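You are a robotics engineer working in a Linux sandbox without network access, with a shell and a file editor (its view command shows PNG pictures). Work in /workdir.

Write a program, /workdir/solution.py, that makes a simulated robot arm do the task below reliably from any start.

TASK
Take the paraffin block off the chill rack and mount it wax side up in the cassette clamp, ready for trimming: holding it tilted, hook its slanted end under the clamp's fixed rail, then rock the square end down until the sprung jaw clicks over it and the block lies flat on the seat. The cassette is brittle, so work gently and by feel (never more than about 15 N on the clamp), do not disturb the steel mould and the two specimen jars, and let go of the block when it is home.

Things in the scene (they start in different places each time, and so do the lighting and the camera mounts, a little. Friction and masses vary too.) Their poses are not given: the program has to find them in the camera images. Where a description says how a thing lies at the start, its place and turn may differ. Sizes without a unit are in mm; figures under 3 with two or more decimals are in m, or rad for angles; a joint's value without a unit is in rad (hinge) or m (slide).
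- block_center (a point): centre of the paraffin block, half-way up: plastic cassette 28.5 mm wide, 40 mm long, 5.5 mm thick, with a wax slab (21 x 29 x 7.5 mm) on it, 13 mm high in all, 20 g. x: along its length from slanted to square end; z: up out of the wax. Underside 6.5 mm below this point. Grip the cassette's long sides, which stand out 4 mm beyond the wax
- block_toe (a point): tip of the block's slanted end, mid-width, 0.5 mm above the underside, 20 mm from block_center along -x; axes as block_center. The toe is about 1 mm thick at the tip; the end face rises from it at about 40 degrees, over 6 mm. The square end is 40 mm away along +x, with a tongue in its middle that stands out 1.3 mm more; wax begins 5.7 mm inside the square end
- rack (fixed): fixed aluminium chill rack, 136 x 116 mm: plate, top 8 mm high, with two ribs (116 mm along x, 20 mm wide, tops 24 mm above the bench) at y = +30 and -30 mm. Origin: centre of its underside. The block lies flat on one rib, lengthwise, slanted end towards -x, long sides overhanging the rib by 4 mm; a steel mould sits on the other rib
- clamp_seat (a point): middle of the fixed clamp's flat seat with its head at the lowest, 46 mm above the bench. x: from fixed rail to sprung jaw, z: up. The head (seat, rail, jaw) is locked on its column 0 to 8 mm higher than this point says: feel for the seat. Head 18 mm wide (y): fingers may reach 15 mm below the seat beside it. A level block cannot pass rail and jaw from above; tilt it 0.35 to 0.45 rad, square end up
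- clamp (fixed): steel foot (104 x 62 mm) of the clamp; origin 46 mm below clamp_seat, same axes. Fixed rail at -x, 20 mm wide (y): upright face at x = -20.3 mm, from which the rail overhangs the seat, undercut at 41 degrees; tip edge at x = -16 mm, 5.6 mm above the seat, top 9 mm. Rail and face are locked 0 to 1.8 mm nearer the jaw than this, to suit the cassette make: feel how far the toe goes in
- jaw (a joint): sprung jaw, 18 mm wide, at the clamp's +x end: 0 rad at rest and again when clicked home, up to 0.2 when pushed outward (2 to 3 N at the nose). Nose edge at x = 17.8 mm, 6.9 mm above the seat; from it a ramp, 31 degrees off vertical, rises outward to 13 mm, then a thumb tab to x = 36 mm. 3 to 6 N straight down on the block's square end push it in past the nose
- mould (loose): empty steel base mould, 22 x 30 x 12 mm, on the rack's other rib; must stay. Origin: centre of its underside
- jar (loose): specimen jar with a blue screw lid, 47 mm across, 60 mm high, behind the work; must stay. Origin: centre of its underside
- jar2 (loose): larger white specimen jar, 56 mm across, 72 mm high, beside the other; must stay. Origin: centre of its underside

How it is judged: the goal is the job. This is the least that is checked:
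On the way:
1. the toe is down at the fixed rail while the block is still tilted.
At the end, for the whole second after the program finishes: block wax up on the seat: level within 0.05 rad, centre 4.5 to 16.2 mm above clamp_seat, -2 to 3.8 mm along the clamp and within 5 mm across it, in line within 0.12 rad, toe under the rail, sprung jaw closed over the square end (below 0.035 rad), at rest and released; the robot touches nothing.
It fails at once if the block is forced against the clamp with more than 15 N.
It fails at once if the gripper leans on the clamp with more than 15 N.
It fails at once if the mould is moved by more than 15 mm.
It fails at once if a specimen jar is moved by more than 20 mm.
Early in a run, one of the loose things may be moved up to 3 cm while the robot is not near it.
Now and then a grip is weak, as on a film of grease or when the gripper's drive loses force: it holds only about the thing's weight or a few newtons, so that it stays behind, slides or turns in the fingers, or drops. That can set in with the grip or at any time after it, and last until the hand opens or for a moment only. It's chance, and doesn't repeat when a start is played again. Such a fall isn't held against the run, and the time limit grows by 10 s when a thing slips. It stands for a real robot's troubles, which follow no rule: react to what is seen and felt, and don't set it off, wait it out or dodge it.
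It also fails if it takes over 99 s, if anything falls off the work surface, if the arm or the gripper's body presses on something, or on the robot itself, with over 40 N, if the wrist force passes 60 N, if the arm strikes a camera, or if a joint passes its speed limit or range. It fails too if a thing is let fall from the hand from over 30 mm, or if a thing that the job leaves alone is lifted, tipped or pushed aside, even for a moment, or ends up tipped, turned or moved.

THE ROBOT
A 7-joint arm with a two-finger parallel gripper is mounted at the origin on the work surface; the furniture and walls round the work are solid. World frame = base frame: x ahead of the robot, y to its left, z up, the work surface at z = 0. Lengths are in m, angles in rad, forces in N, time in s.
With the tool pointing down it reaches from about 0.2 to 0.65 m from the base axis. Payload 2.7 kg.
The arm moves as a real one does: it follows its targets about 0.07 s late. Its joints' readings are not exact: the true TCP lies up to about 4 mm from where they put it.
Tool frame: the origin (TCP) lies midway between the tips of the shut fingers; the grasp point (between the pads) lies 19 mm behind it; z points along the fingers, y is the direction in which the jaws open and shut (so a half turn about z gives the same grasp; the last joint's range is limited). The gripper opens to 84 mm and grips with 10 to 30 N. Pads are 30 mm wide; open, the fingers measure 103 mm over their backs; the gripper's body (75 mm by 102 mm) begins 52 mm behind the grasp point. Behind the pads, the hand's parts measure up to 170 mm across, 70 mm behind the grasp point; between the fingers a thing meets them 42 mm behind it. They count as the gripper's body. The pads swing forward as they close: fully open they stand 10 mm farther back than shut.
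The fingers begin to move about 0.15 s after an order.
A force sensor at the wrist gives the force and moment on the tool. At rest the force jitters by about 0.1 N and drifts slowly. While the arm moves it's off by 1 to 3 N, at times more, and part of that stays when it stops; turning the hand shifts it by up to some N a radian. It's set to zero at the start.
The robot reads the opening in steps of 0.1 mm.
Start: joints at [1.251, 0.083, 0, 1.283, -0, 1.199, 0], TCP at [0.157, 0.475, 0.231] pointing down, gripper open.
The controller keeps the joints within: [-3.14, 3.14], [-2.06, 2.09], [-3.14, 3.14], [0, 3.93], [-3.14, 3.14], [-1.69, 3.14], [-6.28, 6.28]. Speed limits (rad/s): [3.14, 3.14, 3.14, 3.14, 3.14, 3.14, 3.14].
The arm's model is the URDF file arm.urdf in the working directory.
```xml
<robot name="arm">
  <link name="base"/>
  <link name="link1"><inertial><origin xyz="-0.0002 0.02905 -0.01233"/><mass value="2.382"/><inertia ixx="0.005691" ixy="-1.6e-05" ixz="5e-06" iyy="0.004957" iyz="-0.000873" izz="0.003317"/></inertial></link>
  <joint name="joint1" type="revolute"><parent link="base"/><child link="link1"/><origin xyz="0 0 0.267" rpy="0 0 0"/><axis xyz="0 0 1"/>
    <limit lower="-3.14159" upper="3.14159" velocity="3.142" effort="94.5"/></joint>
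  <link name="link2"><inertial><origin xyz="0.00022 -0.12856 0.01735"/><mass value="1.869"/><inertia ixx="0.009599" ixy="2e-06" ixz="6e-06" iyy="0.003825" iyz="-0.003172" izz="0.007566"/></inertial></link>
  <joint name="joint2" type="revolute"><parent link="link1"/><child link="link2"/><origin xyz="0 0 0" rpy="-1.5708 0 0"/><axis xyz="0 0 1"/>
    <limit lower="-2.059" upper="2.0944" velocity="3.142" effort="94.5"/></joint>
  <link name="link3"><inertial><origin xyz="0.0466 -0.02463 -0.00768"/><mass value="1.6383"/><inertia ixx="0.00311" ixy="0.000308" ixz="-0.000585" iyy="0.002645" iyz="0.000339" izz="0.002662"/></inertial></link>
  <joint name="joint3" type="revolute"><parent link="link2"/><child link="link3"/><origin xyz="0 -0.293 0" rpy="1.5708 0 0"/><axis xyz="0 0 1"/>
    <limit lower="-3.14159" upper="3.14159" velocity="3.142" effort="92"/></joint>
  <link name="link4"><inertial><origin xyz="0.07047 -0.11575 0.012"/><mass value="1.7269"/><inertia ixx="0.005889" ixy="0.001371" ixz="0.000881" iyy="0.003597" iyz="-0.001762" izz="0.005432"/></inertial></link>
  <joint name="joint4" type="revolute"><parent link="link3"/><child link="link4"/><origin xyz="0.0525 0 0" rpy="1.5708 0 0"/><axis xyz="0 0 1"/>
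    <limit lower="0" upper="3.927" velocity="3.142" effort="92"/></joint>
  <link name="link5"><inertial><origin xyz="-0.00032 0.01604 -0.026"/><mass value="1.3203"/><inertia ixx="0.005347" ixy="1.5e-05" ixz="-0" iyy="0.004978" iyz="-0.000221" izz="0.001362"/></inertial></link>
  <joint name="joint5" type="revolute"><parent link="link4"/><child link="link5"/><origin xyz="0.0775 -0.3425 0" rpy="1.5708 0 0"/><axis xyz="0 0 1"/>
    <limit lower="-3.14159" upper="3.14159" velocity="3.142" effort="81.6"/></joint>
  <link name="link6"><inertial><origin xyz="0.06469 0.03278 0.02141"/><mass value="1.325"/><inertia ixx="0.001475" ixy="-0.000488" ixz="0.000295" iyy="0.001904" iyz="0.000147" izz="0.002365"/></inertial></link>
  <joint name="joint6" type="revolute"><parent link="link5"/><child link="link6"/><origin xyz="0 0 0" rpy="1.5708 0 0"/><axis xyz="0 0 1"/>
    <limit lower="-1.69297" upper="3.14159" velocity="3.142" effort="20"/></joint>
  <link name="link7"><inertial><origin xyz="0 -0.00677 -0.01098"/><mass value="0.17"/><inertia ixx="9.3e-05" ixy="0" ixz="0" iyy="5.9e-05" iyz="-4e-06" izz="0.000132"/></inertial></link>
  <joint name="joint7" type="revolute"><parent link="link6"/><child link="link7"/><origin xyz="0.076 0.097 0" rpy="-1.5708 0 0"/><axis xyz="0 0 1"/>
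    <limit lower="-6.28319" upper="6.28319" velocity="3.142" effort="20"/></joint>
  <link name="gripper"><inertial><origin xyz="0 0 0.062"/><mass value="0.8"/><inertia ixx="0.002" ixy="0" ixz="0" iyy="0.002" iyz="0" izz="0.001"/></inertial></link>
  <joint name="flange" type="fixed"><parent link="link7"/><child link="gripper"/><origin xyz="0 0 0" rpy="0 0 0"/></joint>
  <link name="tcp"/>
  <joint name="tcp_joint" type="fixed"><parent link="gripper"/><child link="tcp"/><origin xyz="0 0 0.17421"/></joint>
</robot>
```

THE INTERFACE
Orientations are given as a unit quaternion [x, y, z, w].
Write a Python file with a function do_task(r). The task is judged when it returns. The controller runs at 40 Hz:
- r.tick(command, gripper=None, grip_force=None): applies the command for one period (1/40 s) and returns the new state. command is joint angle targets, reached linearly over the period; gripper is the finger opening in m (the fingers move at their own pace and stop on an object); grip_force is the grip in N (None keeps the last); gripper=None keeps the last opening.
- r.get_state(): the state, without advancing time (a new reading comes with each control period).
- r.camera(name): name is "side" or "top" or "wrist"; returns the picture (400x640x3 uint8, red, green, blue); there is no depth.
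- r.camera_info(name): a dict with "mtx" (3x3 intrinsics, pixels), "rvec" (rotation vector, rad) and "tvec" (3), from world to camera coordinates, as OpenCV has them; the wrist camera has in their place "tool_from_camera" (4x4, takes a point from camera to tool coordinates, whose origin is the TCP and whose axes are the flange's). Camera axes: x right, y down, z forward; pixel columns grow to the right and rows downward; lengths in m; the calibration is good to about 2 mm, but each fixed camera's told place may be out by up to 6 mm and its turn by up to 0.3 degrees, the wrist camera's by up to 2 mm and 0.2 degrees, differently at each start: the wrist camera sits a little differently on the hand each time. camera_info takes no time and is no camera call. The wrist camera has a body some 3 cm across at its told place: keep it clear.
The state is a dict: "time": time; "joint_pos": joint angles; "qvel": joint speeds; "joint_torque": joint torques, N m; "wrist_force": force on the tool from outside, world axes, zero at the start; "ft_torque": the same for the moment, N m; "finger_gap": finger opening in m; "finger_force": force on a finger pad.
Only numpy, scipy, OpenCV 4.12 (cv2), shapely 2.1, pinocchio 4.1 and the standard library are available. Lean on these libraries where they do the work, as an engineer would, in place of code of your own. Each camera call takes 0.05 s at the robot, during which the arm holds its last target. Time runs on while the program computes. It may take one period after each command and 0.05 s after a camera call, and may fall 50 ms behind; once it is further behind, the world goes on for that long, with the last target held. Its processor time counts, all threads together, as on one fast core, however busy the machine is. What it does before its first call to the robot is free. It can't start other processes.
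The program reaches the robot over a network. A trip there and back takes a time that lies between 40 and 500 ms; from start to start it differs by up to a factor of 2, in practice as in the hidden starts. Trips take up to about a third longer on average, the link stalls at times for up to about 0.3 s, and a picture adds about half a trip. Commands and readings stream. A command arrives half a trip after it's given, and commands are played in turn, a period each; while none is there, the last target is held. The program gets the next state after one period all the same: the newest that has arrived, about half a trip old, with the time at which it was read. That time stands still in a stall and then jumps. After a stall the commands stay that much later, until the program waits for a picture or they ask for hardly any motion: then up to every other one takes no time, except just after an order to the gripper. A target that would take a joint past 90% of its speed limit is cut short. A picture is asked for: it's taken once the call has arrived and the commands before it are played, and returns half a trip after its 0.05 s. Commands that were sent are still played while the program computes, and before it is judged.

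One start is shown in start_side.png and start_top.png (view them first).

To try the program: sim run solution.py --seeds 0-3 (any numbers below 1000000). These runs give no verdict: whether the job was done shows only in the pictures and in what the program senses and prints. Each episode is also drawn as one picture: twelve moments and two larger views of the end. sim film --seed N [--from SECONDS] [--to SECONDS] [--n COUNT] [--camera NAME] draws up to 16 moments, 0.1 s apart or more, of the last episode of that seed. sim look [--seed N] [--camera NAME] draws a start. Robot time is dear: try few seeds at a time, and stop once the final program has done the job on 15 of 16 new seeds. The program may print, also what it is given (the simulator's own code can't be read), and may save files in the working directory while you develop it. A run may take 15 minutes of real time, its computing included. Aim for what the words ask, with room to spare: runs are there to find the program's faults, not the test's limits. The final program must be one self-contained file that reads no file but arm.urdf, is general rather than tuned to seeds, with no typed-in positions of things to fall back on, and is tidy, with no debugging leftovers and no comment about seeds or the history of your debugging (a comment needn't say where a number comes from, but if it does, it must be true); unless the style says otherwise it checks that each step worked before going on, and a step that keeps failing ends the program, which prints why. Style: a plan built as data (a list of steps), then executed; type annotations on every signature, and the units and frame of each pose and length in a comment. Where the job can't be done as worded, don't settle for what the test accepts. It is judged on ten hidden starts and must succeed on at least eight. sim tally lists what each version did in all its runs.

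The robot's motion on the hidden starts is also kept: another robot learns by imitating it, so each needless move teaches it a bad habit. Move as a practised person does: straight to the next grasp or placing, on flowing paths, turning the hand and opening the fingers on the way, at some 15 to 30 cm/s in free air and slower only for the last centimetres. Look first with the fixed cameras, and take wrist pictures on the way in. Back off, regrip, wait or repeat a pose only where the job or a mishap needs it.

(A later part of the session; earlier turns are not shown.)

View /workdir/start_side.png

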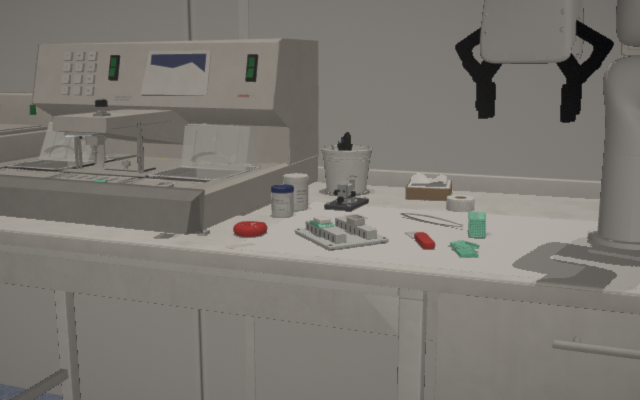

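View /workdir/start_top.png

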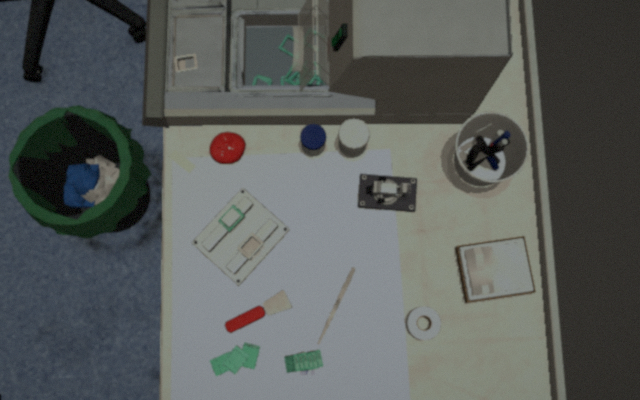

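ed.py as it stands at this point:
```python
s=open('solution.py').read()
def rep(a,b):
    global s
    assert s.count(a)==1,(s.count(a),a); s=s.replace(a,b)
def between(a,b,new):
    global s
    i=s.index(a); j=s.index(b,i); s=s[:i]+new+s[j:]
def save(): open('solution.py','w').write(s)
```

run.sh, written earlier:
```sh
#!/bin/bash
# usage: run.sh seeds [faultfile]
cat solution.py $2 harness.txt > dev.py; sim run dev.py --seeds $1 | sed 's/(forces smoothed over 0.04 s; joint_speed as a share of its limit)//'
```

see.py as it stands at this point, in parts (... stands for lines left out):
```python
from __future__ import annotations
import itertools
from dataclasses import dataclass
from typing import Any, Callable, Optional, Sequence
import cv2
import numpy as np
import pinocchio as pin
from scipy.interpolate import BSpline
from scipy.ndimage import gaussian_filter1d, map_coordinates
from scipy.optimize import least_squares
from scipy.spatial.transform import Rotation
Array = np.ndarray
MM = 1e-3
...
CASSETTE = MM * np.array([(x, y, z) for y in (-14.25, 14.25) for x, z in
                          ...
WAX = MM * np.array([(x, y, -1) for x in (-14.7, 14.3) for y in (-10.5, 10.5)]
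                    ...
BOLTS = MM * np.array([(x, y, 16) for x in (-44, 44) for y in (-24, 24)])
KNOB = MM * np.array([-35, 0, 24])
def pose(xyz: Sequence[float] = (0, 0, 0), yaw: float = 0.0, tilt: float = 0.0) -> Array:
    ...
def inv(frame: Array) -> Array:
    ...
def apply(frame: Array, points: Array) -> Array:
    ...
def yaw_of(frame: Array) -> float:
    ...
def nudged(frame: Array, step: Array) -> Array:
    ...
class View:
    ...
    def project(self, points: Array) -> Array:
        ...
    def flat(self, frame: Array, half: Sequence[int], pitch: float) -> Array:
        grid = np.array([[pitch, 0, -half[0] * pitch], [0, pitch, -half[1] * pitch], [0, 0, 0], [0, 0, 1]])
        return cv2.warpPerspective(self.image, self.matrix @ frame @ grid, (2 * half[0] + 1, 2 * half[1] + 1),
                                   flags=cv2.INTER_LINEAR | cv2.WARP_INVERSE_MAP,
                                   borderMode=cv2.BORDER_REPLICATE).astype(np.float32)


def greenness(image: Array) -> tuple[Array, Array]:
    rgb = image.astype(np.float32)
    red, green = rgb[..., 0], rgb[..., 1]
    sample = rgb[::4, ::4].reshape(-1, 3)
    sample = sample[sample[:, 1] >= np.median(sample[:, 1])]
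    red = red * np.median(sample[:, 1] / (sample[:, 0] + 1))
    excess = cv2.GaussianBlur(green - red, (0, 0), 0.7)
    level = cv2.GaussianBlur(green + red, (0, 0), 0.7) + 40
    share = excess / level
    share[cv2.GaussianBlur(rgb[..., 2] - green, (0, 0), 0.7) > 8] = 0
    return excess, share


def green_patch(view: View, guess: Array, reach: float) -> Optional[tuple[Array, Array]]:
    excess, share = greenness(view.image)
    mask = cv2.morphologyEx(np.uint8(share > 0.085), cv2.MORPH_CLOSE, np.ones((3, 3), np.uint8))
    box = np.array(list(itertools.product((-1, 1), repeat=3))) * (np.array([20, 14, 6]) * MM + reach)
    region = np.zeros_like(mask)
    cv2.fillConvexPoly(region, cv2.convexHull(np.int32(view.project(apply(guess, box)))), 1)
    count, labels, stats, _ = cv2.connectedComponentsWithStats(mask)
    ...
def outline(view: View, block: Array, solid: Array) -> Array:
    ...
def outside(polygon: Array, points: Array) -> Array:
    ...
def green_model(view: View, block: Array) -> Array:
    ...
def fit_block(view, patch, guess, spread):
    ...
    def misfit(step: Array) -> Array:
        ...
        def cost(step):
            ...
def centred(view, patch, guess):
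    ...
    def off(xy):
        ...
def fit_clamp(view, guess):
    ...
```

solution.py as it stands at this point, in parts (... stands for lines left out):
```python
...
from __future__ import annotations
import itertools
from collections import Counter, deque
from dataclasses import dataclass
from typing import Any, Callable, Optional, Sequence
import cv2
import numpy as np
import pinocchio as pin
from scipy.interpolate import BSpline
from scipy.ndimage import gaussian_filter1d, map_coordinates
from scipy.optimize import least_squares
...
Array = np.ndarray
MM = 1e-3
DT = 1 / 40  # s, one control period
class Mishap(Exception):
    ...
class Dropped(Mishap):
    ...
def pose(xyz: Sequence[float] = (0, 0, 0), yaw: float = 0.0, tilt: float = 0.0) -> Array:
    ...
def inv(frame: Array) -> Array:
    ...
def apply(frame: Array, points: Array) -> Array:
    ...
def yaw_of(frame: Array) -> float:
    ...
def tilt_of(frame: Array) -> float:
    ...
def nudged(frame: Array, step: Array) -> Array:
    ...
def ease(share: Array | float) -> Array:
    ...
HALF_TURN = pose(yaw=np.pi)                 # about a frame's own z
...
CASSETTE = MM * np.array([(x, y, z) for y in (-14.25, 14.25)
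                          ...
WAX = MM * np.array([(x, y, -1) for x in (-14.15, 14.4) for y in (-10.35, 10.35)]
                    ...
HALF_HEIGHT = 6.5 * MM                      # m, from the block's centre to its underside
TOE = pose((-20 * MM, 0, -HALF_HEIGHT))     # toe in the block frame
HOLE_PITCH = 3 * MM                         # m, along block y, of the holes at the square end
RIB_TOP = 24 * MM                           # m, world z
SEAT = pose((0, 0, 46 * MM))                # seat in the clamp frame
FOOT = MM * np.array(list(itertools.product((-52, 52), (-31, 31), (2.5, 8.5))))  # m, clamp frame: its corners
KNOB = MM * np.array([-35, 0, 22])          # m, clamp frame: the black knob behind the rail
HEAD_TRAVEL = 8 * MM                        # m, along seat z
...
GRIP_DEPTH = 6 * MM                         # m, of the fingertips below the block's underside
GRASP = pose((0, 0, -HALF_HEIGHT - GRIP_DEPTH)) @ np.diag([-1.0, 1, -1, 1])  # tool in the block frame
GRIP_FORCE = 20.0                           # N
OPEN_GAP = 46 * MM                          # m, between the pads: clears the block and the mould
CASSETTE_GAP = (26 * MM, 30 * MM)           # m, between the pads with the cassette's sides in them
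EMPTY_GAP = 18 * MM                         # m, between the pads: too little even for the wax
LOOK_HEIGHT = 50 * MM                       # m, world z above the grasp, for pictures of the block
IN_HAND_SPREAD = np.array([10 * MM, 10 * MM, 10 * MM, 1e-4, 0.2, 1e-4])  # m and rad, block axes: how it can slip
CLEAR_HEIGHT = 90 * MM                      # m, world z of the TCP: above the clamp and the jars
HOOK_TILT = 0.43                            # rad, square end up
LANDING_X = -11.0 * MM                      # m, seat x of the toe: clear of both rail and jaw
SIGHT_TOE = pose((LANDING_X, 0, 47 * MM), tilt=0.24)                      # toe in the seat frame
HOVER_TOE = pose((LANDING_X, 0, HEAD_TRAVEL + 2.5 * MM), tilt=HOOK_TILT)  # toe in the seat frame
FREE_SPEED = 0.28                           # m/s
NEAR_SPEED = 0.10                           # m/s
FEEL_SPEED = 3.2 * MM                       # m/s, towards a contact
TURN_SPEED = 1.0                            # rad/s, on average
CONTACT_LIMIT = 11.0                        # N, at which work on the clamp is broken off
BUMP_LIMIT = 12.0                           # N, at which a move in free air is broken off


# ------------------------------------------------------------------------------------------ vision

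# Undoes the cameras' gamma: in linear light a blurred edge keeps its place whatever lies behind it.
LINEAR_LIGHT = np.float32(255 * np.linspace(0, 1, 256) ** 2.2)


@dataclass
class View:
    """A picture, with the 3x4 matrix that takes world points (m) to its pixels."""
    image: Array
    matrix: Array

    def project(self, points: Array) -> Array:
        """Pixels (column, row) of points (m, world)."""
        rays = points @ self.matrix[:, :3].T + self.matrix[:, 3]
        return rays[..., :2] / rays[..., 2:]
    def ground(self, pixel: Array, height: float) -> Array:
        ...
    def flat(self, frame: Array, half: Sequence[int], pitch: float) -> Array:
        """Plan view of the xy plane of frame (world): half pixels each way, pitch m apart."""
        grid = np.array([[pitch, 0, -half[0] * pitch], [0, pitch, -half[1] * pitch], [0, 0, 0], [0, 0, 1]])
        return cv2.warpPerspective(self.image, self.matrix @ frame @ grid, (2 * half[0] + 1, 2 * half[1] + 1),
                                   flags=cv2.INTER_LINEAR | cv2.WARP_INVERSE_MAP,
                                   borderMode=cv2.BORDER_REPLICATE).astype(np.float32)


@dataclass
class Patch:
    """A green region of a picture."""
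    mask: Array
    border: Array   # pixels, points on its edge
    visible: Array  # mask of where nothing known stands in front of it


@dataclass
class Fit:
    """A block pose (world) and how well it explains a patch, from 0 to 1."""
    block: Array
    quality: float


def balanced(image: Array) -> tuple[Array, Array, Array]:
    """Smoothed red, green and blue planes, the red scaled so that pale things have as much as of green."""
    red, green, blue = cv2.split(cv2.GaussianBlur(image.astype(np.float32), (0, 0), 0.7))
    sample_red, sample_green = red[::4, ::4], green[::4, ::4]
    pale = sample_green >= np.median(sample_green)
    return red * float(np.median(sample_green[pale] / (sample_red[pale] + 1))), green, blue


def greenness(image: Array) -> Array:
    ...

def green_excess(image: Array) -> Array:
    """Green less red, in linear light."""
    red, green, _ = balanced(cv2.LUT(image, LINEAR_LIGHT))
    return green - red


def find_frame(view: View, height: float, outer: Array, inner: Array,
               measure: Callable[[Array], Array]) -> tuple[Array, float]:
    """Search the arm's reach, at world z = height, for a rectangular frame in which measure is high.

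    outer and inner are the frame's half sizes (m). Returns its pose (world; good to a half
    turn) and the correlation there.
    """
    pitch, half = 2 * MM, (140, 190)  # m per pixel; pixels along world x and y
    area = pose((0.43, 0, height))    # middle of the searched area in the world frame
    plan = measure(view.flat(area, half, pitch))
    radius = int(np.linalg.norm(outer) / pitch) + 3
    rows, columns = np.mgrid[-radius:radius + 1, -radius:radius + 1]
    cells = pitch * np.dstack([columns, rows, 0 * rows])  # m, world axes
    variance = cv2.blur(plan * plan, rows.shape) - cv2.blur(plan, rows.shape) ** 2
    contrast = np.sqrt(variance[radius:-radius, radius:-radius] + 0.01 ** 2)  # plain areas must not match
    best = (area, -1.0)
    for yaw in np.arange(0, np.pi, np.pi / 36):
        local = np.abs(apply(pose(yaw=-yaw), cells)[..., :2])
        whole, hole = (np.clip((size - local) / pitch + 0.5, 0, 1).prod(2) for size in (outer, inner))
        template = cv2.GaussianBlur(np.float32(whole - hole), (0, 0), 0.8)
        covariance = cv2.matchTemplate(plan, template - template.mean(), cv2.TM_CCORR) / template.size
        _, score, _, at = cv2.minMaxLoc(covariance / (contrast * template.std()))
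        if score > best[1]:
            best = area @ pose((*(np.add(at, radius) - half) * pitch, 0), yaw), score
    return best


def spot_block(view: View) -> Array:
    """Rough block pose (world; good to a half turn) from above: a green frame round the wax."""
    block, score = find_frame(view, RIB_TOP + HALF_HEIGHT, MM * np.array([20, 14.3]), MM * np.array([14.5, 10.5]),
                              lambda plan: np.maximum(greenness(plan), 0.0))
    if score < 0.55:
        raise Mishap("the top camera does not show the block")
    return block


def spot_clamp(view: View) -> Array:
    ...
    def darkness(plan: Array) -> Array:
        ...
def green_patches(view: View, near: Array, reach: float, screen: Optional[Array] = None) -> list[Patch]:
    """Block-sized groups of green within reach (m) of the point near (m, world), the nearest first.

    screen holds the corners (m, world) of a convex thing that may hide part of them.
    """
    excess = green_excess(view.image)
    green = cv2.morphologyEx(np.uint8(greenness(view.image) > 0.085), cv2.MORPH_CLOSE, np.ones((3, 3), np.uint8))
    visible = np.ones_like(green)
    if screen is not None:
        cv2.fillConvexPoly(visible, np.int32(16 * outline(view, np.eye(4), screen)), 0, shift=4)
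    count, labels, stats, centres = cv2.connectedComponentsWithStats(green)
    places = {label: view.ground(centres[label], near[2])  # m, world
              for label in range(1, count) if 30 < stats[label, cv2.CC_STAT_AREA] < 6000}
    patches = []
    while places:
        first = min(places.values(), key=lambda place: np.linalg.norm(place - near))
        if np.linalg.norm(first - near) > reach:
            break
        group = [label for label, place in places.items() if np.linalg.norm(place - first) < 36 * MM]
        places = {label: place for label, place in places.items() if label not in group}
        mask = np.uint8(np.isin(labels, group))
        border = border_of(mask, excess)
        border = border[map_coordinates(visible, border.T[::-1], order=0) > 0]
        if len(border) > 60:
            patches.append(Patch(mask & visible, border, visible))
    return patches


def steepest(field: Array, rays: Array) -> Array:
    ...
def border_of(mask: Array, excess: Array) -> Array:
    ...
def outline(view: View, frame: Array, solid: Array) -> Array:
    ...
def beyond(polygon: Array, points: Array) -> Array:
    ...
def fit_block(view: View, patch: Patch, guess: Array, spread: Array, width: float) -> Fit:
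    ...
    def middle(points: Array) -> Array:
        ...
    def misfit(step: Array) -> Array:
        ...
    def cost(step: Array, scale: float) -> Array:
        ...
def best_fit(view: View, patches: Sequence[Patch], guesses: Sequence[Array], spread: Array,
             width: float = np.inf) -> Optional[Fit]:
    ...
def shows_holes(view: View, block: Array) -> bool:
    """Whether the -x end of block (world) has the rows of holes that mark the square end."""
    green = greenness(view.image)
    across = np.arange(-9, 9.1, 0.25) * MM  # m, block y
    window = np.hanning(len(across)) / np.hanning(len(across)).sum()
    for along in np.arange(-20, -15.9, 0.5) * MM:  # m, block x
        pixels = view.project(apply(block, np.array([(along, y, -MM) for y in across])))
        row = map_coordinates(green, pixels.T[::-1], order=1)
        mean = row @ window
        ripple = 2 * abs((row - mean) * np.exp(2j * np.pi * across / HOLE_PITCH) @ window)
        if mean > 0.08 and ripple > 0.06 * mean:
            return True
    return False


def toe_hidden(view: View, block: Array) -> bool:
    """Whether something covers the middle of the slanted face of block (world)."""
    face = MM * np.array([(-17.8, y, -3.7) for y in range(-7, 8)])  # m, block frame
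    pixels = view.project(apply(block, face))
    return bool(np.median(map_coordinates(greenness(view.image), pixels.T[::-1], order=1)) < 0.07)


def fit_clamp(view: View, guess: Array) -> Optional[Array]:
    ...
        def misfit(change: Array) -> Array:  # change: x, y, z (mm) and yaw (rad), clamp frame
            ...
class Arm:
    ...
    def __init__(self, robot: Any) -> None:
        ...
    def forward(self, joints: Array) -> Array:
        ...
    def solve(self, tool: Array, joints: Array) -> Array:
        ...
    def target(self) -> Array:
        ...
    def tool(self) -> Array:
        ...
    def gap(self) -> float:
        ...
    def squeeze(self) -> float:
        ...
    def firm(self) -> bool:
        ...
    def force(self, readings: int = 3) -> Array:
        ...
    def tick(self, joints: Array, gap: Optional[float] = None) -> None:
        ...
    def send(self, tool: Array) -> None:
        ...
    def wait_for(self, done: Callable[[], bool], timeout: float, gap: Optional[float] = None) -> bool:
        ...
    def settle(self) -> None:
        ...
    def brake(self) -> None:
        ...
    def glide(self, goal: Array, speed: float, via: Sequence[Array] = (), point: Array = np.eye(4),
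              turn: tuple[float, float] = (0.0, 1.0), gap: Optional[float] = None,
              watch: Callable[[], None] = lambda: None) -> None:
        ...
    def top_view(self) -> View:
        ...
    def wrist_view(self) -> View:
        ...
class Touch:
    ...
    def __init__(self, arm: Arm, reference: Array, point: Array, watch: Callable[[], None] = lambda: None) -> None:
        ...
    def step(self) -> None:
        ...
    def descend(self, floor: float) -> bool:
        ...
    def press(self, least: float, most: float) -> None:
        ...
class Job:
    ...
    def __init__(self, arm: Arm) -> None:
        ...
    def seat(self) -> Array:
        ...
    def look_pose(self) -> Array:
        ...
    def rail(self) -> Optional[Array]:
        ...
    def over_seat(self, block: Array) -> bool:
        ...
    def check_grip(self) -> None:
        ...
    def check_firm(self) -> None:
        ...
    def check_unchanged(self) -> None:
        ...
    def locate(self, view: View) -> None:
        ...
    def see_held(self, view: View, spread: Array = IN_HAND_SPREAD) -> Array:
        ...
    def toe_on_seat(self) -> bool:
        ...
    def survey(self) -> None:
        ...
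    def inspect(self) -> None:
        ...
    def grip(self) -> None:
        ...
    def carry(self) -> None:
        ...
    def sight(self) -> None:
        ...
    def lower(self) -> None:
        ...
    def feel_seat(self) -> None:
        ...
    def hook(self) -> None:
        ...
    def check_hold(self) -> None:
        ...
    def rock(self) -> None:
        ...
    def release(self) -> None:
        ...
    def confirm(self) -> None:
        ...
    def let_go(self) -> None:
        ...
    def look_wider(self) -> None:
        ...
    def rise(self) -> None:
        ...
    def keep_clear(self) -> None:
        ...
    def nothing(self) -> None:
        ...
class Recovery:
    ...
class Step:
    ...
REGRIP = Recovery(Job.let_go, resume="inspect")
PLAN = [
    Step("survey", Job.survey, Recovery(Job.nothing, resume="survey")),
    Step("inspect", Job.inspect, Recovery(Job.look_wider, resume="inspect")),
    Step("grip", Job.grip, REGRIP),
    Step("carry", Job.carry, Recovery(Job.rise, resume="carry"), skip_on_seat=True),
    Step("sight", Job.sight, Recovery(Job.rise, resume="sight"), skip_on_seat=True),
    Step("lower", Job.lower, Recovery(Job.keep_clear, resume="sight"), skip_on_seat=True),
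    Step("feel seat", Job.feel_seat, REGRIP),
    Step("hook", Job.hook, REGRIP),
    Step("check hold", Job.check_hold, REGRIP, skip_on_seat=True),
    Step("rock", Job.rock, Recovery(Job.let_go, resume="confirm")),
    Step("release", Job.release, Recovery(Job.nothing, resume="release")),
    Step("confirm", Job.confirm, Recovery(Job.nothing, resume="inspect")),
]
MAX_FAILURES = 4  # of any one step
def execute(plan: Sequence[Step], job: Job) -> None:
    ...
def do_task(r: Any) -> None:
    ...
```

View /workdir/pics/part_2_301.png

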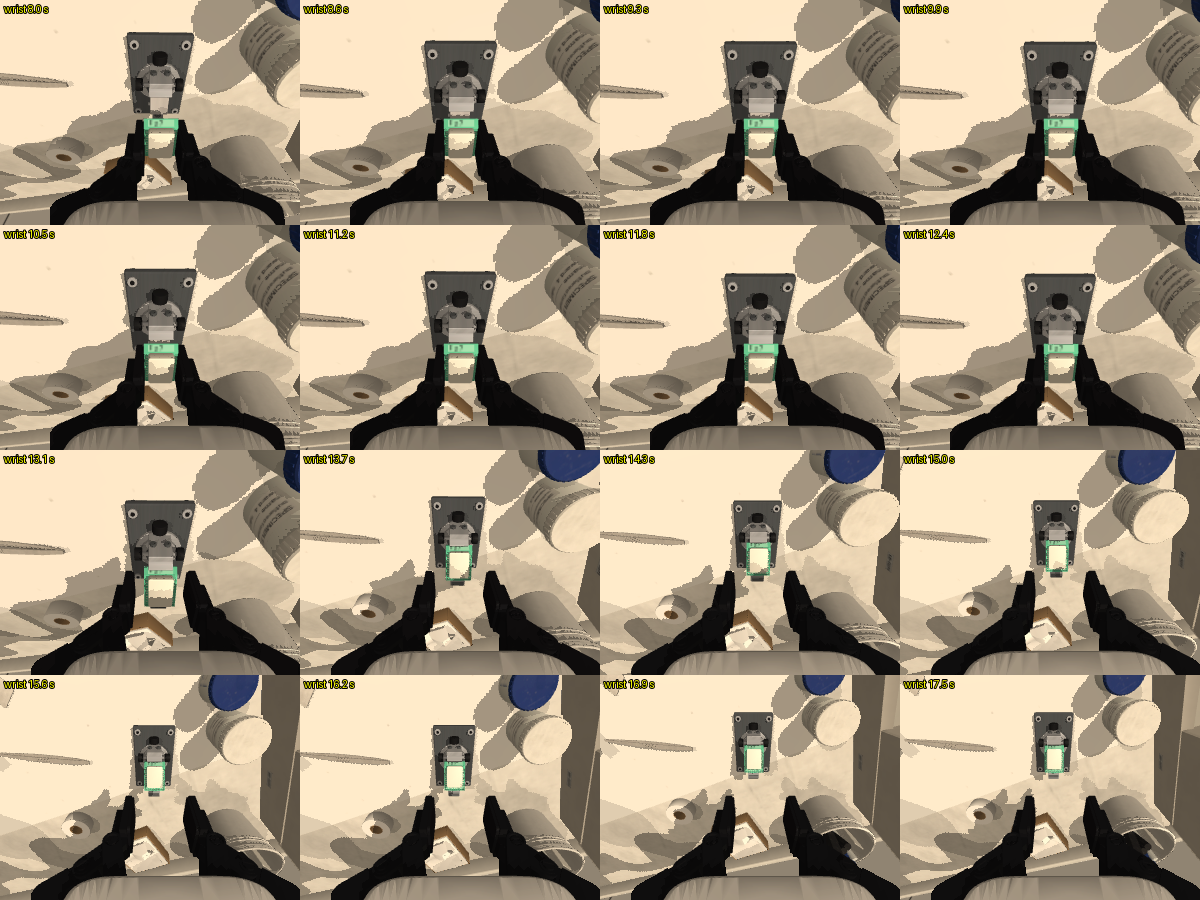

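```bash
cd /workdir; ./run.sh 301 | grep -v drawn; cat > v18.py <<'E'
from solution import *
import pickle,glob,sys
D=pickle.load(open(sorted(glob.glob('d/r_*'))[int(sys.argv[1])],'rb')); A=[];B=[]
for k,V in enumerate(D['views'][1:6]):
    v=View(V['image'],V['matrix']); b=V['tool']@V['held'] if V['step'] in('sight','check hold') else V['block']
    P=green_patches(v,b[:3,3],.06); x0,y0=v.project(b[:3,3]).astype(int)-45; K=4
    im=cv2.resize(v.image[y0:y0+90,x0:x0+90,::-1],None,fx=K,fy=K,interpolation=cv2.INTER_CUBIC)
    g=greenness(v.image)[y0:y0+90,x0:x0+90]; gm=cv2.cvtColor(cv2.resize(np.uint8(np.clip(g*800+60,0,255)),None,fx=K,fy=K,interpolation=0),8)
    if P:
        for q in np.int32((P[0].border-(x0,y0)+.5)*K): cv2.circle(gm,tuple(map(int,q)),1,(0,0,255),-1)
    A.append(im);B.append(gm)
cv2.imwrite('m.png',np.vstack([np.hstack(A),np.hstack(B)]))
E
python3 v18.py -1
```

View /workdir/m.png

```text
seed 301: ran (27.63 s, 1.02 s of it while the program computed)
  peaks : {'wrist_N': 6.29, 'joint_speed': 0.56}
  printed:
    0.0 survey  | 2.9 inspect [508.66 129.93  30.59] yaw -0.41 tilt 0.00 on_seat False
    4.3 grip  | 6.5 carry  | 6.9 sight clamp [514.61 -86.83   2.6 ] -1.94 held [-3.51 -1.05  6.99] 0.222
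    8.3 lower  | 9.7 feel seat [-10.97   0.09   8.36] | 12.1 hook [-17.14  -0.     7.61] | 12.5 s, check hold: the block moved in the fingers: 5.1 mm, -0.27 rad
    14.2 s, inspect: the wrist camera does not show the block lying wax up
    15.6 s, inspect: the wrist camera does not show the block lying wax up
    17.1 inspect [513.82 -89.41  63.17] yaw -1.94 tilt 0.37 on_seat True
    19.4 grip  | 19.8 feel seat [-13.63   0.08   1.23] | 21.8 hook [-18.41   0.12   1.31] | 24.1 rock [-19.67   0.33   0.89]
    25.7 release  | 26.0 confirm [-0.24 -0.31  3.19] tilt -0.058 yaw 0.002
    The block is mounted.
    /workdir/d/r_1799224799.299.pkl
1 run
```

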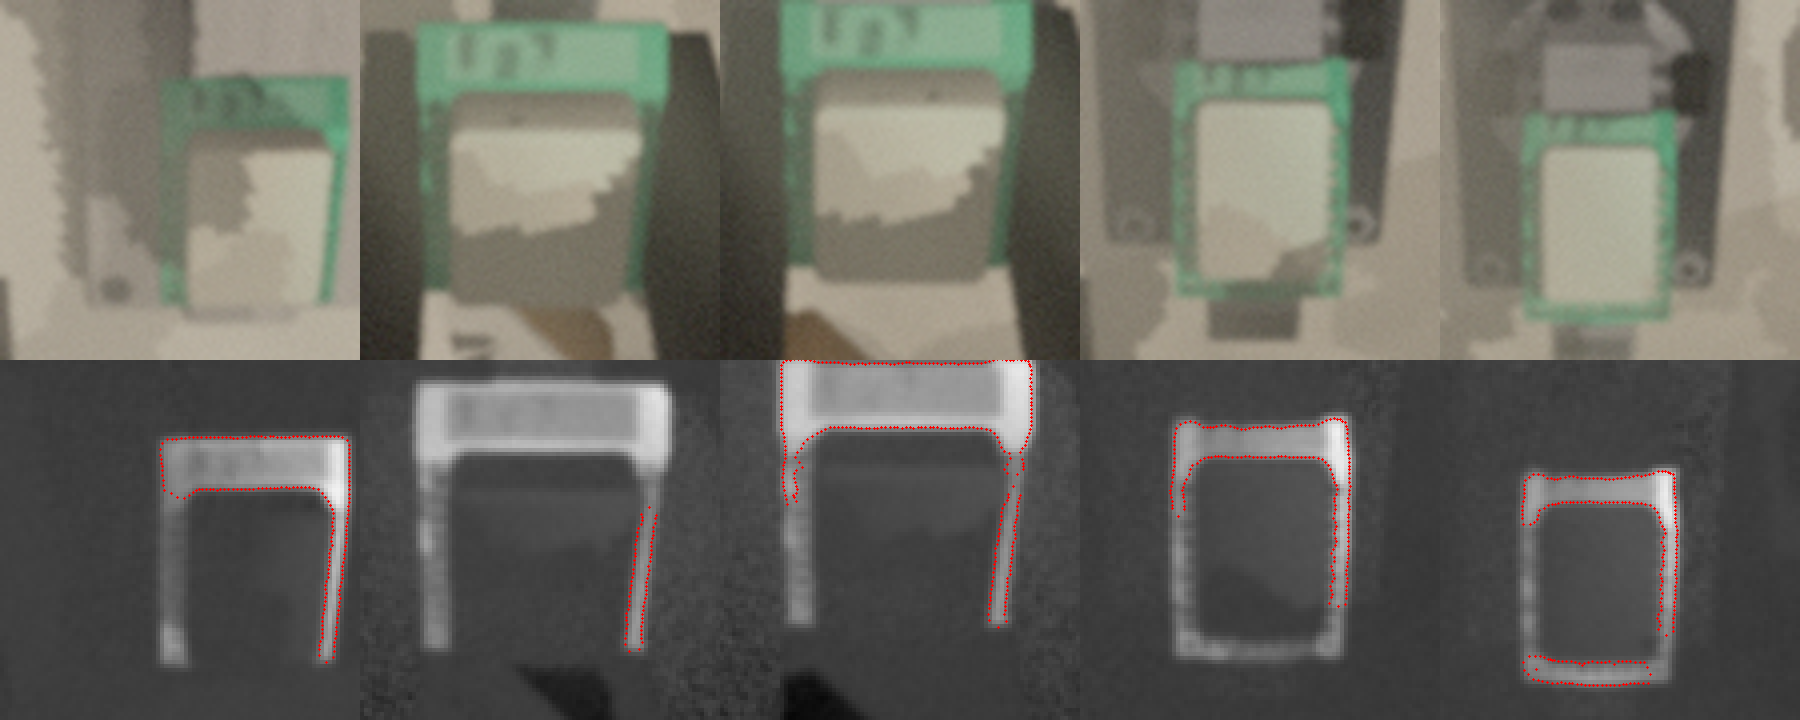

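```bash
cd /workdir; python3 - <<'E'
from solution import *
import pickle,glob
fs=sorted(glob.glob('d/r_*')); ims=[]
for f in fs[-24:]:
    V=pickle.load(open(f,'rb'))['views'][2]; ims.append(cv2.resize(V['image'][...,::-1],(320,200),interpolation=cv2.INTER_AREA))
big=[V['image'][...,::-1] for V in pickle.load(open(fs[-1],'rb'))['views'][:3]]
cv2.imwrite('m.png',np.vstack([np.hstack(ims[i:i+6]) for i in range(0,24,6)]+[np.hstack(big)]))
V=pickle.load(open(fs[-1],'rb'))['views'][2]; v=View(V['image'],V['matrix']); b=V['tool']@V['held']
g=cv2.morphologyEx(np.uint8(greenness(v.image) > 0.085), cv2.MORPH_CLOSE, np.ones((3, 3), np.uint8))
n,l,s,c=cv2.connectedComponentsWithStats(g)
for k in range(1,n):
    if s[k,4]>30: print(s[k],c[k],1e3*(v.ground(c[k],b[2,3])-b[:3,3]))
E
```

View /workdir/m.png

```text
[ 311  209   64   28 1215] [342.15473251 218.86337449] [ 6.8829055  23.31703404  0.        ]
[364 241   6  35  82] [366.62195122 260.59756098] [  8.42654333 -14.05187743   0.        ]
```

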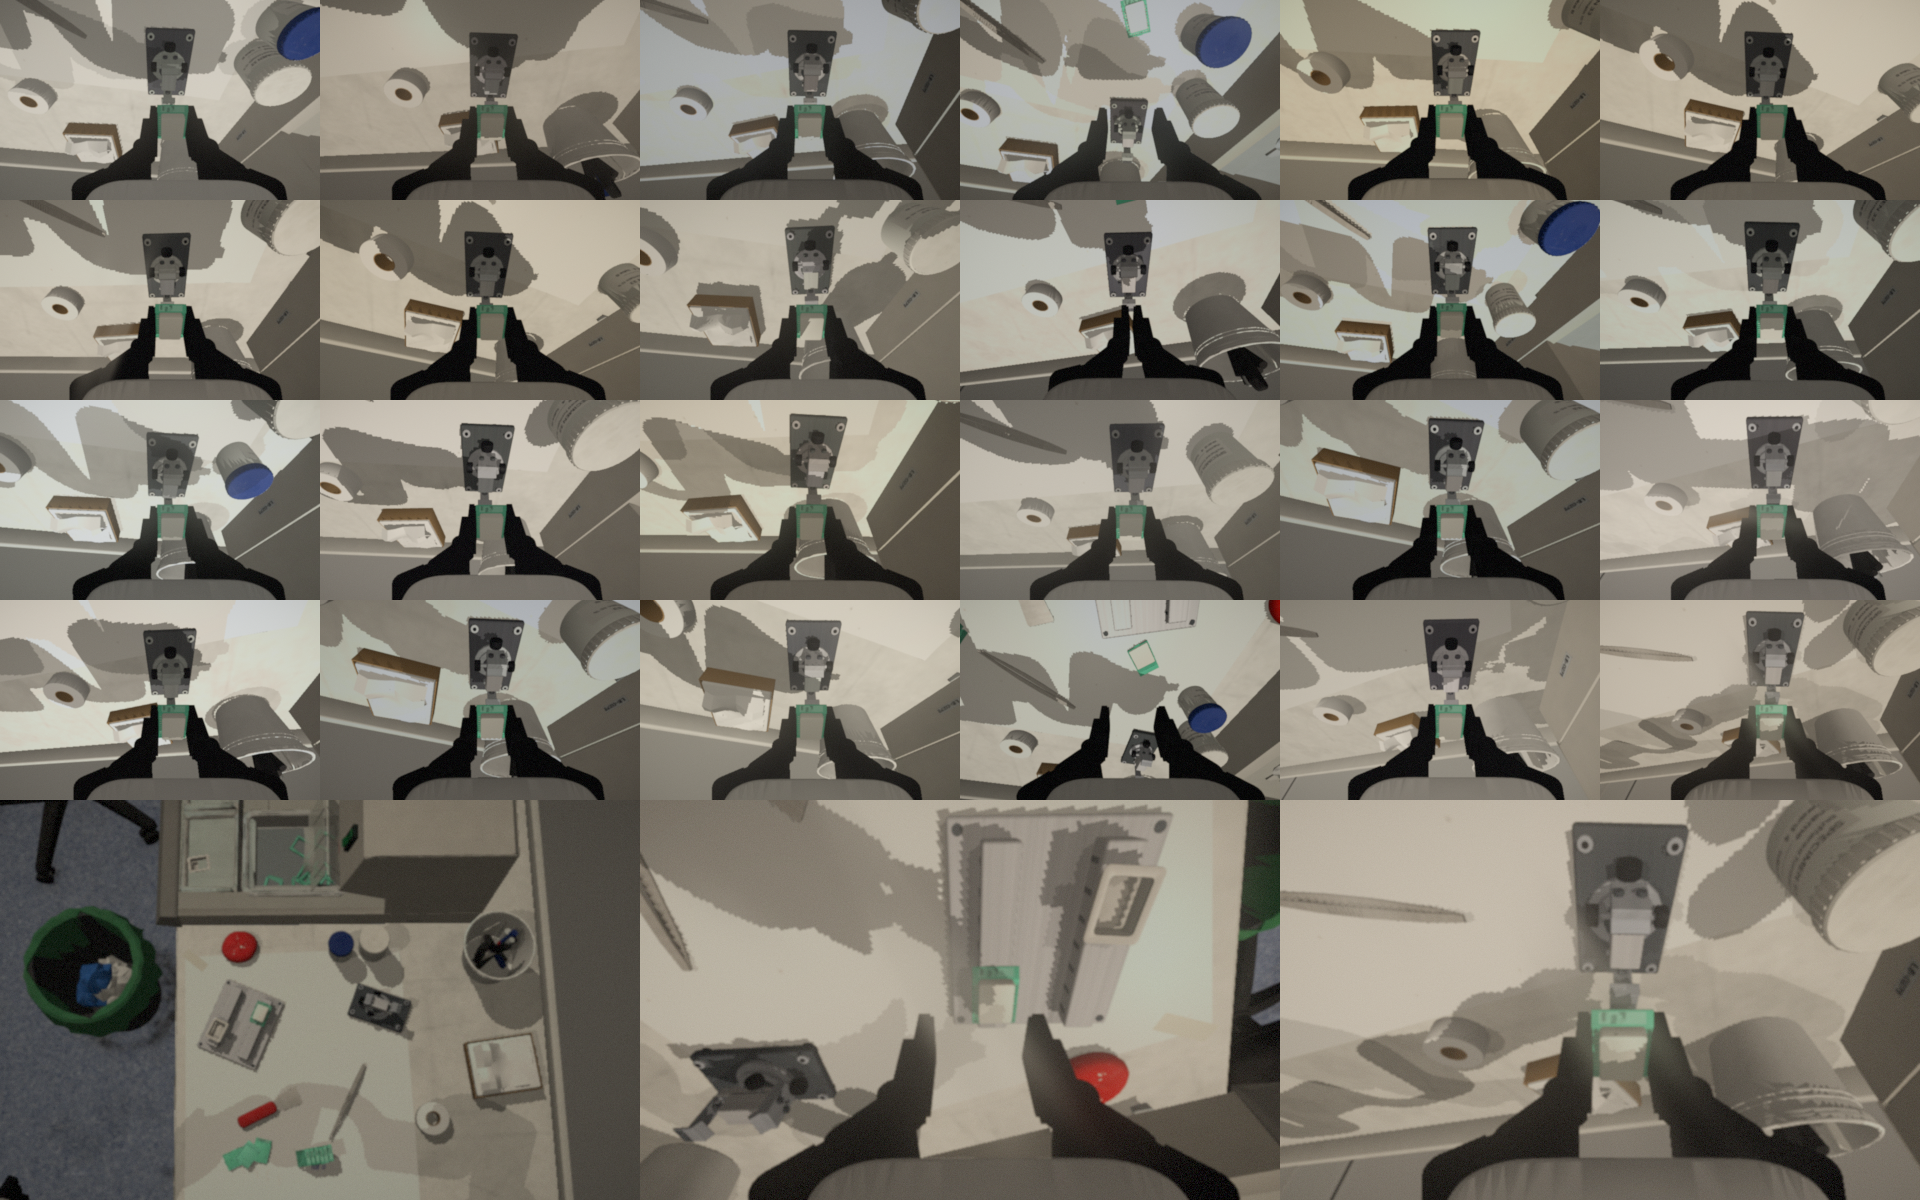

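```bash
cd /workdir; cp solution.py old2.py; cat > mkbench.py <<'E'
from old2 import *
import pickle,glob,types
B=[]; fs=sorted(glob.glob('d/r_*'))
for n,f in enumerate(fs):
    D=pickle.load(open(f,'rb')); Vs=D['views']; sighted=False
    for k,V in enumerate(Vs):
        if k==0: continue
        j=Job(types.SimpleNamespace(target=V['tool'],tool=V['tool'],gap=.0276)); st=dict(block=V['block'],clamp=V['clamp'],held=V['held'],seat_z=V['seat_z'],racked=k==1,clamp_sighted=sighted); j.__dict__.update(st)
        v=View(V['image'],V['matrix']); e=dict(n=n,k=k,V=V,st=st,clamp=None)
        try:
            if V['step'] in('sight','check hold'): e['truth']=V['tool']@j.see_held(v)
            else: j.locate(v); e['truth']=j.block
        except Mishap: e['truth']=None
        if V['step']=='sight':
            if not sighted: e['clamp']=fit_clamp(v,V['clamp'])
            sighted=True
        if n==len(fs)-1: e['truth']=None
        B.append(e)
pickle.dump(B,open('bench.pkl','wb')); print(len(B),[(e['n'],e['k']) for e in B if e['truth'] is None])
P=[];N=[]
for e in B:
    if e['truth'] is None: continue
    v=View(e['V']['image'],e['V']['matrix']); L=cv2.GaussianBlur(cv2.LUT(v.image,LINEAR_LIGHT),(0,0),.7); s=L[::4,::4].reshape(-1,3); s=s[s[:,1]>=np.median(s[:,1])]
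    L=L*np.median(s[:,1:2]/s,0)/np.median(s[:,1]); m=np.zeros(L.shape[:2],np.uint8)
    for so,val in((CASSETTE,1),(WAX,0)): cv2.fillConvexPoly(m,np.int32(16*outline(v,e['truth'],so)),val,shift=4)
    C=np.dstack([L[...,1]-L[...,0],L[...,2]-L[...,0]]); pos=cv2.erode(m,np.ones((3,3),np.uint8))&(greenness(v.image)>.085); neg=cv2.dilate(m,np.ones((61,61),np.uint8))-cv2.dilate(m,np.ones((9,9),np.uint8))
    P.append(C[pos>0]); N.append(C[neg>0])
im=np.zeros((600,800,3),np.uint8)
for X,c in((np.vstack(P),1),(np.vstack(N),2)):
    h=np.histogram2d(X[:,1],X[:,0],(300,400),((-.35,.4),(-.2,.8)))[0]; im[...,c]=cv2.resize(np.uint8(np.clip(np.log1p(h)*50,0,255)),None,fx=2,fy=2,interpolation=0)[::-1]
for x in np.arange(-.1,.8,.1): cv2.line(im,(int((x+.2)*800),0),(int((x+.2)*800),600),(120,60,60)); cv2.putText(im,f'{x:.1f}',(int((x+.2)*800),590),0,.4,(255,255,255))
for y in np.arange(-.3,.4,.1): cv2.line(im,(0,int(600-(y+.35)*800)),(800,int(600-(y+.35)*800)),(120,60,60)); cv2.putText(im,f'{y:.1f}',(0,int(600-(y+.35)*800)),0,.4,(255,255,255))
cv2.imwrite('m.png',im)
E
python3 mkbench.py
```

View /workdir/m.png

```text
187 [(21, 2), (21, 3), (21, 4), (21, 5), (21, 6), (21, 7), (22, 3), (22, 4), (33, 2), (33, 3), (33, 4), (33, 5), (35, 1), (35, 2), (35, 3), (35, 4), (35, 5), (35, 6), (35, 7)]
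```

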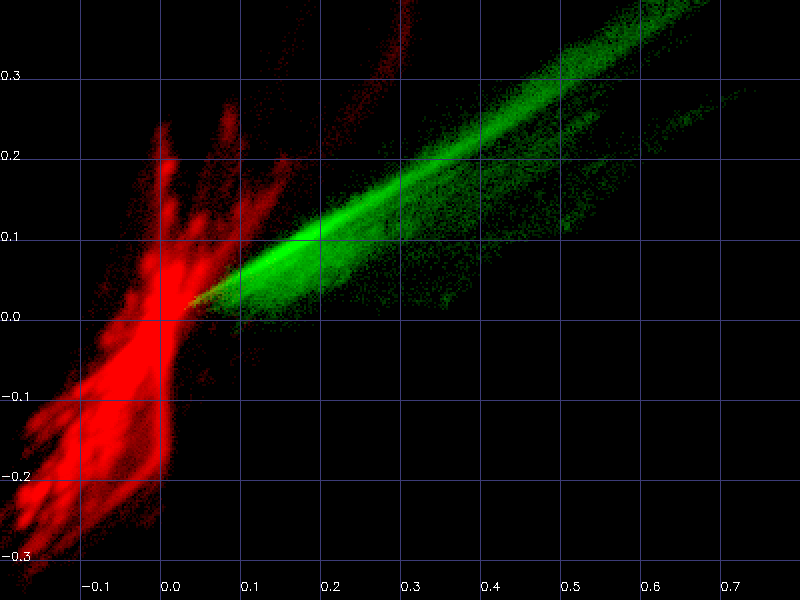

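```bash
cd /workdir; python3 - <<'E'
from ed import *
between("def balanced","def find_frame",'''def greenness(image: Array) -> tuple[Array, Array]:
    """Green less red, as a share of the light on pale things, and the same where the hue is the cassette's.

    It is 0 on grey, and from about 0.1 in shadow to 0.6 in full light on the cassette. Glare, which
    adds to all three colours, cancels out.
    """
    light = cv2.GaussianBlur(cv2.LUT(image, LINEAR_LIGHT), (0, 0), 0.7)
    sample = light[::4, ::4].reshape(-1, 3) + 1e-3
    pale = sample[sample[:, 1] >= np.median(sample[:, 1])]
    red, green, blue = cv2.split(light * (np.median(pale[:, 1:2] / pale, axis=0) / np.median(pale[:, 1])))
    excess = green - red
    return excess, np.maximum(excess, 0) * (blue - red < 0.85 * excess)


''')
rep("LINEAR_LIGHT = np.float32(255 * np.linspace(0, 1, 256) ** 2.2)","LINEAR_LIGHT = np.float32(np.linspace(0, 1, 256) ** 2.2)")
rep("lambda plan: np.maximum(greenness(plan), 0.0))","lambda plan: greenness(plan)[1])")
rep("borderMode=cv2.BORDER_REPLICATE).astype(np.float32)","borderMode=cv2.BORDER_REPLICATE)")
rep('''    excess = green_excess(view.image)
    green = cv2.morphologyEx(np.uint8(greenness(view.image) > 0.085), cv2.MORPH_CLOSE, np.ones((3, 3), np.uint8))
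''','''    excess, green = greenness(view.image)
    green = np.uint8(green > np.maximum(GREEN_LEVEL, 0.3 * cv2.dilate(green, np.ones((5, 5), np.uint8))))
    green = cv2.morphologyEx(green, cv2.MORPH_CLOSE, np.ones((3, 3), np.uint8))
''')
rep("\n\n@dataclass\nclass View:","GREEN_LEVEL = 0.055  # least greenness of the cassette\n\n\n@dataclass\nclass View:")
between("    places = {label: view.ground","        mask = np.uint8(np.isin",'''    distance = {label: np.linalg.norm(view.ground(centres[label], near[2]) - near)  # m
                for label in range(1, count) if 20 < stats[label, cv2.CC_STAT_AREA] < 6000}
    span = np.linalg.norm(view.project(near + 36 * MM * np.eye(3)) - view.project(near), axis=1).max()  # pixels
    left, patches = sorted(distance, key=distance.get), []
    while left and distance[left[0]] < reach:
        group = [label for label in left if np.linalg.norm(centres[label] - centres[left[0]]) < span]
        left = [label for label in left if label not in group]
''')
between("    green = greenness(view.image)\n    across","def toe_hidden",'''    excess = greenness(view.image)[0]
    across = np.arange(0, 12.1, 0.25) * MM  # m, block y, to either side of the middle
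    window = np.hanning(len(across)) / np.hanning(len(across)).sum()
    for along in np.arange(-20, -15.9, 0.5) * MM:  # m, block x
        points = np.array([[(along, side * y, -MM) for y in across] for side in (-1, 1)])
        pixels = view.project(apply(block, points))
        rows = map_coordinates(excess, (pixels[..., 1], pixels[..., 0]), order=1)
        mean = rows @ window
        ripple = 2 * np.abs((rows - mean[:, None]) * np.exp(2j * np.pi * across / HOLE_PITCH) @ window)
        if np.all((mean > GREEN_LEVEL) & (ripple > 0.06 * mean)):  # a shadow's edge ripples one side only
            return True
    return False


''')
rep("greenness(view.image), pixels.T[::-1], order=1)) < 0.07)","greenness(view.image)[1], pixels.T[::-1], order=1)) < GREEN_LEVEL)")
save()
E
cat > bench.py <<'E'
import sys,pickle,types,importlib,numpy as np,cv2,collections
S=importlib.import_module(sys.argv[1]); A=float(sys.argv[2]); part=sys.argv[3] if len(sys.argv)>3 else 'bc'
np.set_printoptions(precision=2,suppress=True,linewidth=170)
rng=np.random.default_rng(1); yy,xx=np.mgrid[:400,:640]
def glare(im,c):
    if A==0: return im
    L=(im/255.)**2.2; s=L[::4,::4].reshape(-1,3); pale=np.median(s[s[:,1]>=np.median(s[:,1])],0)
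    c=c+rng.uniform(-45,45,2); g=A*(rng.uniform(0,.3)+np.exp(-((xx-c[0])**2+(yy-c[1])**2)/(2*rng.uniform(35,60)**2)))
    return np.uint8(np.clip(255*(L+g[...,None]*pale)**(1/2.2)+rng.normal(0,1.5,im.shape),0,255))
R=collections.defaultdict(list); F=collections.defaultdict(list); Q=[]
o=S.fit_block
def fb(*a): r=o(*a); Q.append(r.quality); return r
S.fit_block=fb
for e in pickle.load(open('bench.pkl','rb')):
    V=e['V']; T=e['truth']; v=S.View(V['image'],V['matrix']); kind='rack' if e['k']==1 else V['step']
    if e['clamp'] is not None and 'c' in part:
        for rep in range(3):
            C=S.fit_clamp(S.View(glare(v.image,v.project(e['clamp'][:3,3])),v.matrix),V['clamp'])
            if C is None: F['clamp'].append(e['n'])
            else: d=S.inv(e['clamp'])@C; R['clamp'].append(np.r_[d[:3,3]*1e3,0,1])
    if 'b' not in part or (T is None and A>0): continue
    if T is not None: v=S.View(glare(v.image,v.project(T[:3,3])),v.matrix)
    j=S.Job(types.SimpleNamespace(target=V['tool'],tool=V['tool'],gap=.0276)); j.__dict__.update(e['st']); Q.clear()
    try:
        if kind in('sight','check hold'): B=V['tool']@j.see_held(v)
        else: j.locate(v); B=j.block
    except S.Mishap: B=None
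    if T is None:
        print(e['n'],e['k'],kind,round(max(Q,default=0),2),B is not None and (((S.GRASP@S.inv(V['tool'])@B) if kind in('sight','check hold') else S.inv(j.seat)@B)[:3,3]*1e3,round(S.tilt_of(B),3),j.hooked)); continue
    if B is None: F[kind].append((e['n'],e['k'],round(max(Q,default=0),2))); continue
    d=S.inv(T)@B
    if abs(S.yaw_of(d))>1: F[kind].append((e['n'],e['k'],'flip')); continue
    if kind=='confirm' and not j.hooked: F[kind].append((e['n'],e['k'],'unhooked'))
    R[kind].append(np.r_[d[:3,3]*1e3,100*S.tilt_of(d),max(Q)])
print('==',*sys.argv[1:])
for k in R: X=np.array(R[k]); print(k,len(X),'mean',X.mean(0),'sd',X.std(0)[:4],'max',abs(X).max(0)[:4],'minq',X[:,4].min().round(2),'FAIL',F[k])
E
export OMP_NUM_THREADS=1; python3 bench.py solution 0 >o1 & python3 bench.py solution .35 >o2 & python3 bench.py old2 .35 >o3 & python3 bench.py solution .6 >o4 & wait; cat o1 o3 o2 o4
```

```text
== old2 .35
rack 11 mean [ 0.17 -0.01 -0.3  -0.    0.79] sd [0.29 0.06 0.54 0.  ] max [0.79 0.12 1.37 0.  ] minq 0.71 FAIL [(1, 1, 0.45), (3, 1, 0), (4, 1, 0), (6, 1, 0.26), (7, 1, 0), (10, 1, 0.43), (11, 1, 0.28), (12, 1, 0.25), (13, 1, 0.41), (14, 1, 0.29), (15, 1, 0.29), (16, 1, 0.26), (18, 1, 0.43), (19, 1, 0), (20, 1, 0.44), (21, 1, 0.49), (22, 1, 0.49), (23, 1, 0.42), (24, 1, 0), (25, 1, 0.0), (26, 1, 0), (27, 1, 0.33), (30, 1, 0), (33, 1, 0.0)]
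clamp 104 mean [-0. -0.  0.  0.  1.] sd [0.01 0.   0.02 0.  ] max [0.05 0.01 0.06 0.  ] minq 1.0 FAIL [24]
confirm 14 mean [-0.15 -0.05  0.3   0.8   0.75] sd [0.36 0.05 0.48 4.33] max [0.77 0.15 0.93 9.49] minq 0.67 FAIL [(1, 3, 0), (3, 3, 0.51), (4, 3, 0.44), (7, 3, 0), (10, 3, 0), (11, 3, 0.57), (12, 5, 0.45), (12, 7, 0), (13, 4, 0.3), (14, 11, 0.48), (15, 8, 0), (15, 10, 0), (16, 6, 0.45), (18, 5, 0), (19, 5, 0), (20, 4, 0.55), (22, 8, 0.56), (24, 4, 0.56), (26, 4, 0.51), (27, 4, 0), (28, 4, 0.56), (30, 5, 0), (31, 6, 0.37), (32, 4, 'flip')]
sight 13 mean [ 0.39  0.04 -0.51 -0.12  0.83] sd [0.46 0.04 0.46 1.25] max [1.02 0.1  1.11 2.87] minq 0.67 FAIL [(0, 2, 0.32), (1, 2, 0.22), (3, 2, 0.39), (4, 2, 0), (6, 3, 0.51), (7, 2, 0.24), (10, 2, 0.57), (11, 2, 0.62), (12, 2, 0), (13, 2, 0), (14, 5, 0.51), (15, 5, 0.0), (16, 2, 0.62), (17, 3, 0.44), (17, 5, 0.39), (18, 2, 0.6), (19, 2, 0.33), (19, 3, 0), (20, 2, 0.43), (22, 2, 0), (24, 2, 0), (25, 2, 0.53), (26, 2, 0.29), (29, 2, 0.51), (31, 2, 0.5), (32, 2, 0.22)]
inspect 4 mean [-0.14 -0.03  0.27 -0.43  0.72] sd [0.12 0.05 0.33 0.5 ] max [0.35 0.12 0.83 0.95] minq 0.66 FAIL [(6, 2, 0.24), (6, 5, 0.54), (9, 4, 0.6), (10, 4, 0.53), (10, 5, 0), (10, 6, 0), (10, 7, 0), (10, 8, 0.45), (10, 9, 0), (10, 10, 0), (10, 11, 0.43), (10, 12, 0.56), (10, 13, 0), (10, 14, 0.39), (10, 15, 0.58), (11, 4, 0.49), (12, 4, 0.54), (12, 6, 0), (13, 3, 0.49), (14, 3, 0.6), (14, 4, 0), (14, 9, 0.64), (15, 2, 0.62), (15, 3, 0), (15, 4, 0), (15, 7, 0.43), (15, 9, 0), (16, 4, 0.62), (16, 5, 0.51), (18, 4, 0.44), (20, 5, 0.44), (22, 5, 0.48), (30, 4, 0)]
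check hold 12 mean [ 0.42  0.05 -0.48  0.47  0.83] sd [0.8  0.04 0.84 1.37] max [1.49 0.1  1.52 2.4 ] minq 0.69 FAIL [(12, 3, 0.53), (15, 6, 0.58), (19, 4, 0.32), (20, 3, 0.63), (26, 3, 0.3), (29, 3, 0.41), (30, 3, 0.48)]
Traceback (most recent call last):
  File "/workdir/bench.py", line 18, in <module>
    C=S.fit_clamp(S.View(glare(v.image,v.project(e['clamp'][:3,3])),v.matrix),V['clamp'])
  File "/workdir/solution.py", line 372, in fit_clamp
    _, score, _, at = cv2.minMaxLoc(cv2.matchTemplate(plan, template, cv2.TM_CCOEFF))
                                    ~~~~~~~~~~~~~~~~~^^^^^^^^^^^^^^^^^^^^^^^^^^^^^^^
cv2.error: OpenCV(4.12.0) /io/opencv/modules/imgproc/src/templmatch.cpp:1168: error: (-215:Assertion failed) (depth == CV_8U || depth == CV_32F) && type == _templ.type() && _img.dims() <= 2 in function 'matchTemplate'

Traceback (most recent call last):
  File "/workdir/bench.py", line 18, in <module>
    C=S.fit_clamp(S.View(glare(v.image,v.project(e['clamp'][:3,3])),v.matrix),V['clamp'])
  File "/workdir/solution.py", line 372, in fit_clamp
    _, score, _, at = cv2.minMaxLoc(cv2.matchTemplate(plan, template, cv2.TM_CCOEFF))
                                    ~~~~~~~~~~~~~~~~~^^^^^^^^^^^^^^^^^^^^^^^^^^^^^^^
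cv2.error: OpenCV(4.12.0) /io/opencv/modules/imgproc/src/templmatch.cpp:1168: error: (-215:Assertion failed) (depth == CV_8U || depth == CV_32F) && type == _templ.type() && _img.dims() <= 2 in function 'matchTemplate'

Traceback (most recent call last):
  File "/workdir/bench.py", line 18, in <module>
    C=S.fit_clamp(S.View(glare(v.image,v.project(e['clamp'][:3,3])),v.matrix),V['clamp'])
  File "/workdir/solution.py", line 372, in fit_clamp
    _, score, _, at = cv2.minMaxLoc(cv2.matchTemplate(plan, template, cv2.TM_CCOEFF))
                                    ~~~~~~~~~~~~~~~~~^^^^^^^^^^^^^^^^^^^^^^^^^^^^^^^
cv2.error: OpenCV(4.12.0) /io/opencv/modules/imgproc/src/templmatch.cpp:1168: error: (-215:Assertion failed) (depth == CV_8U || depth == CV_32F) && type == _templ.type() && _img.dims() <= 2 in function 'matchTemplate'
```

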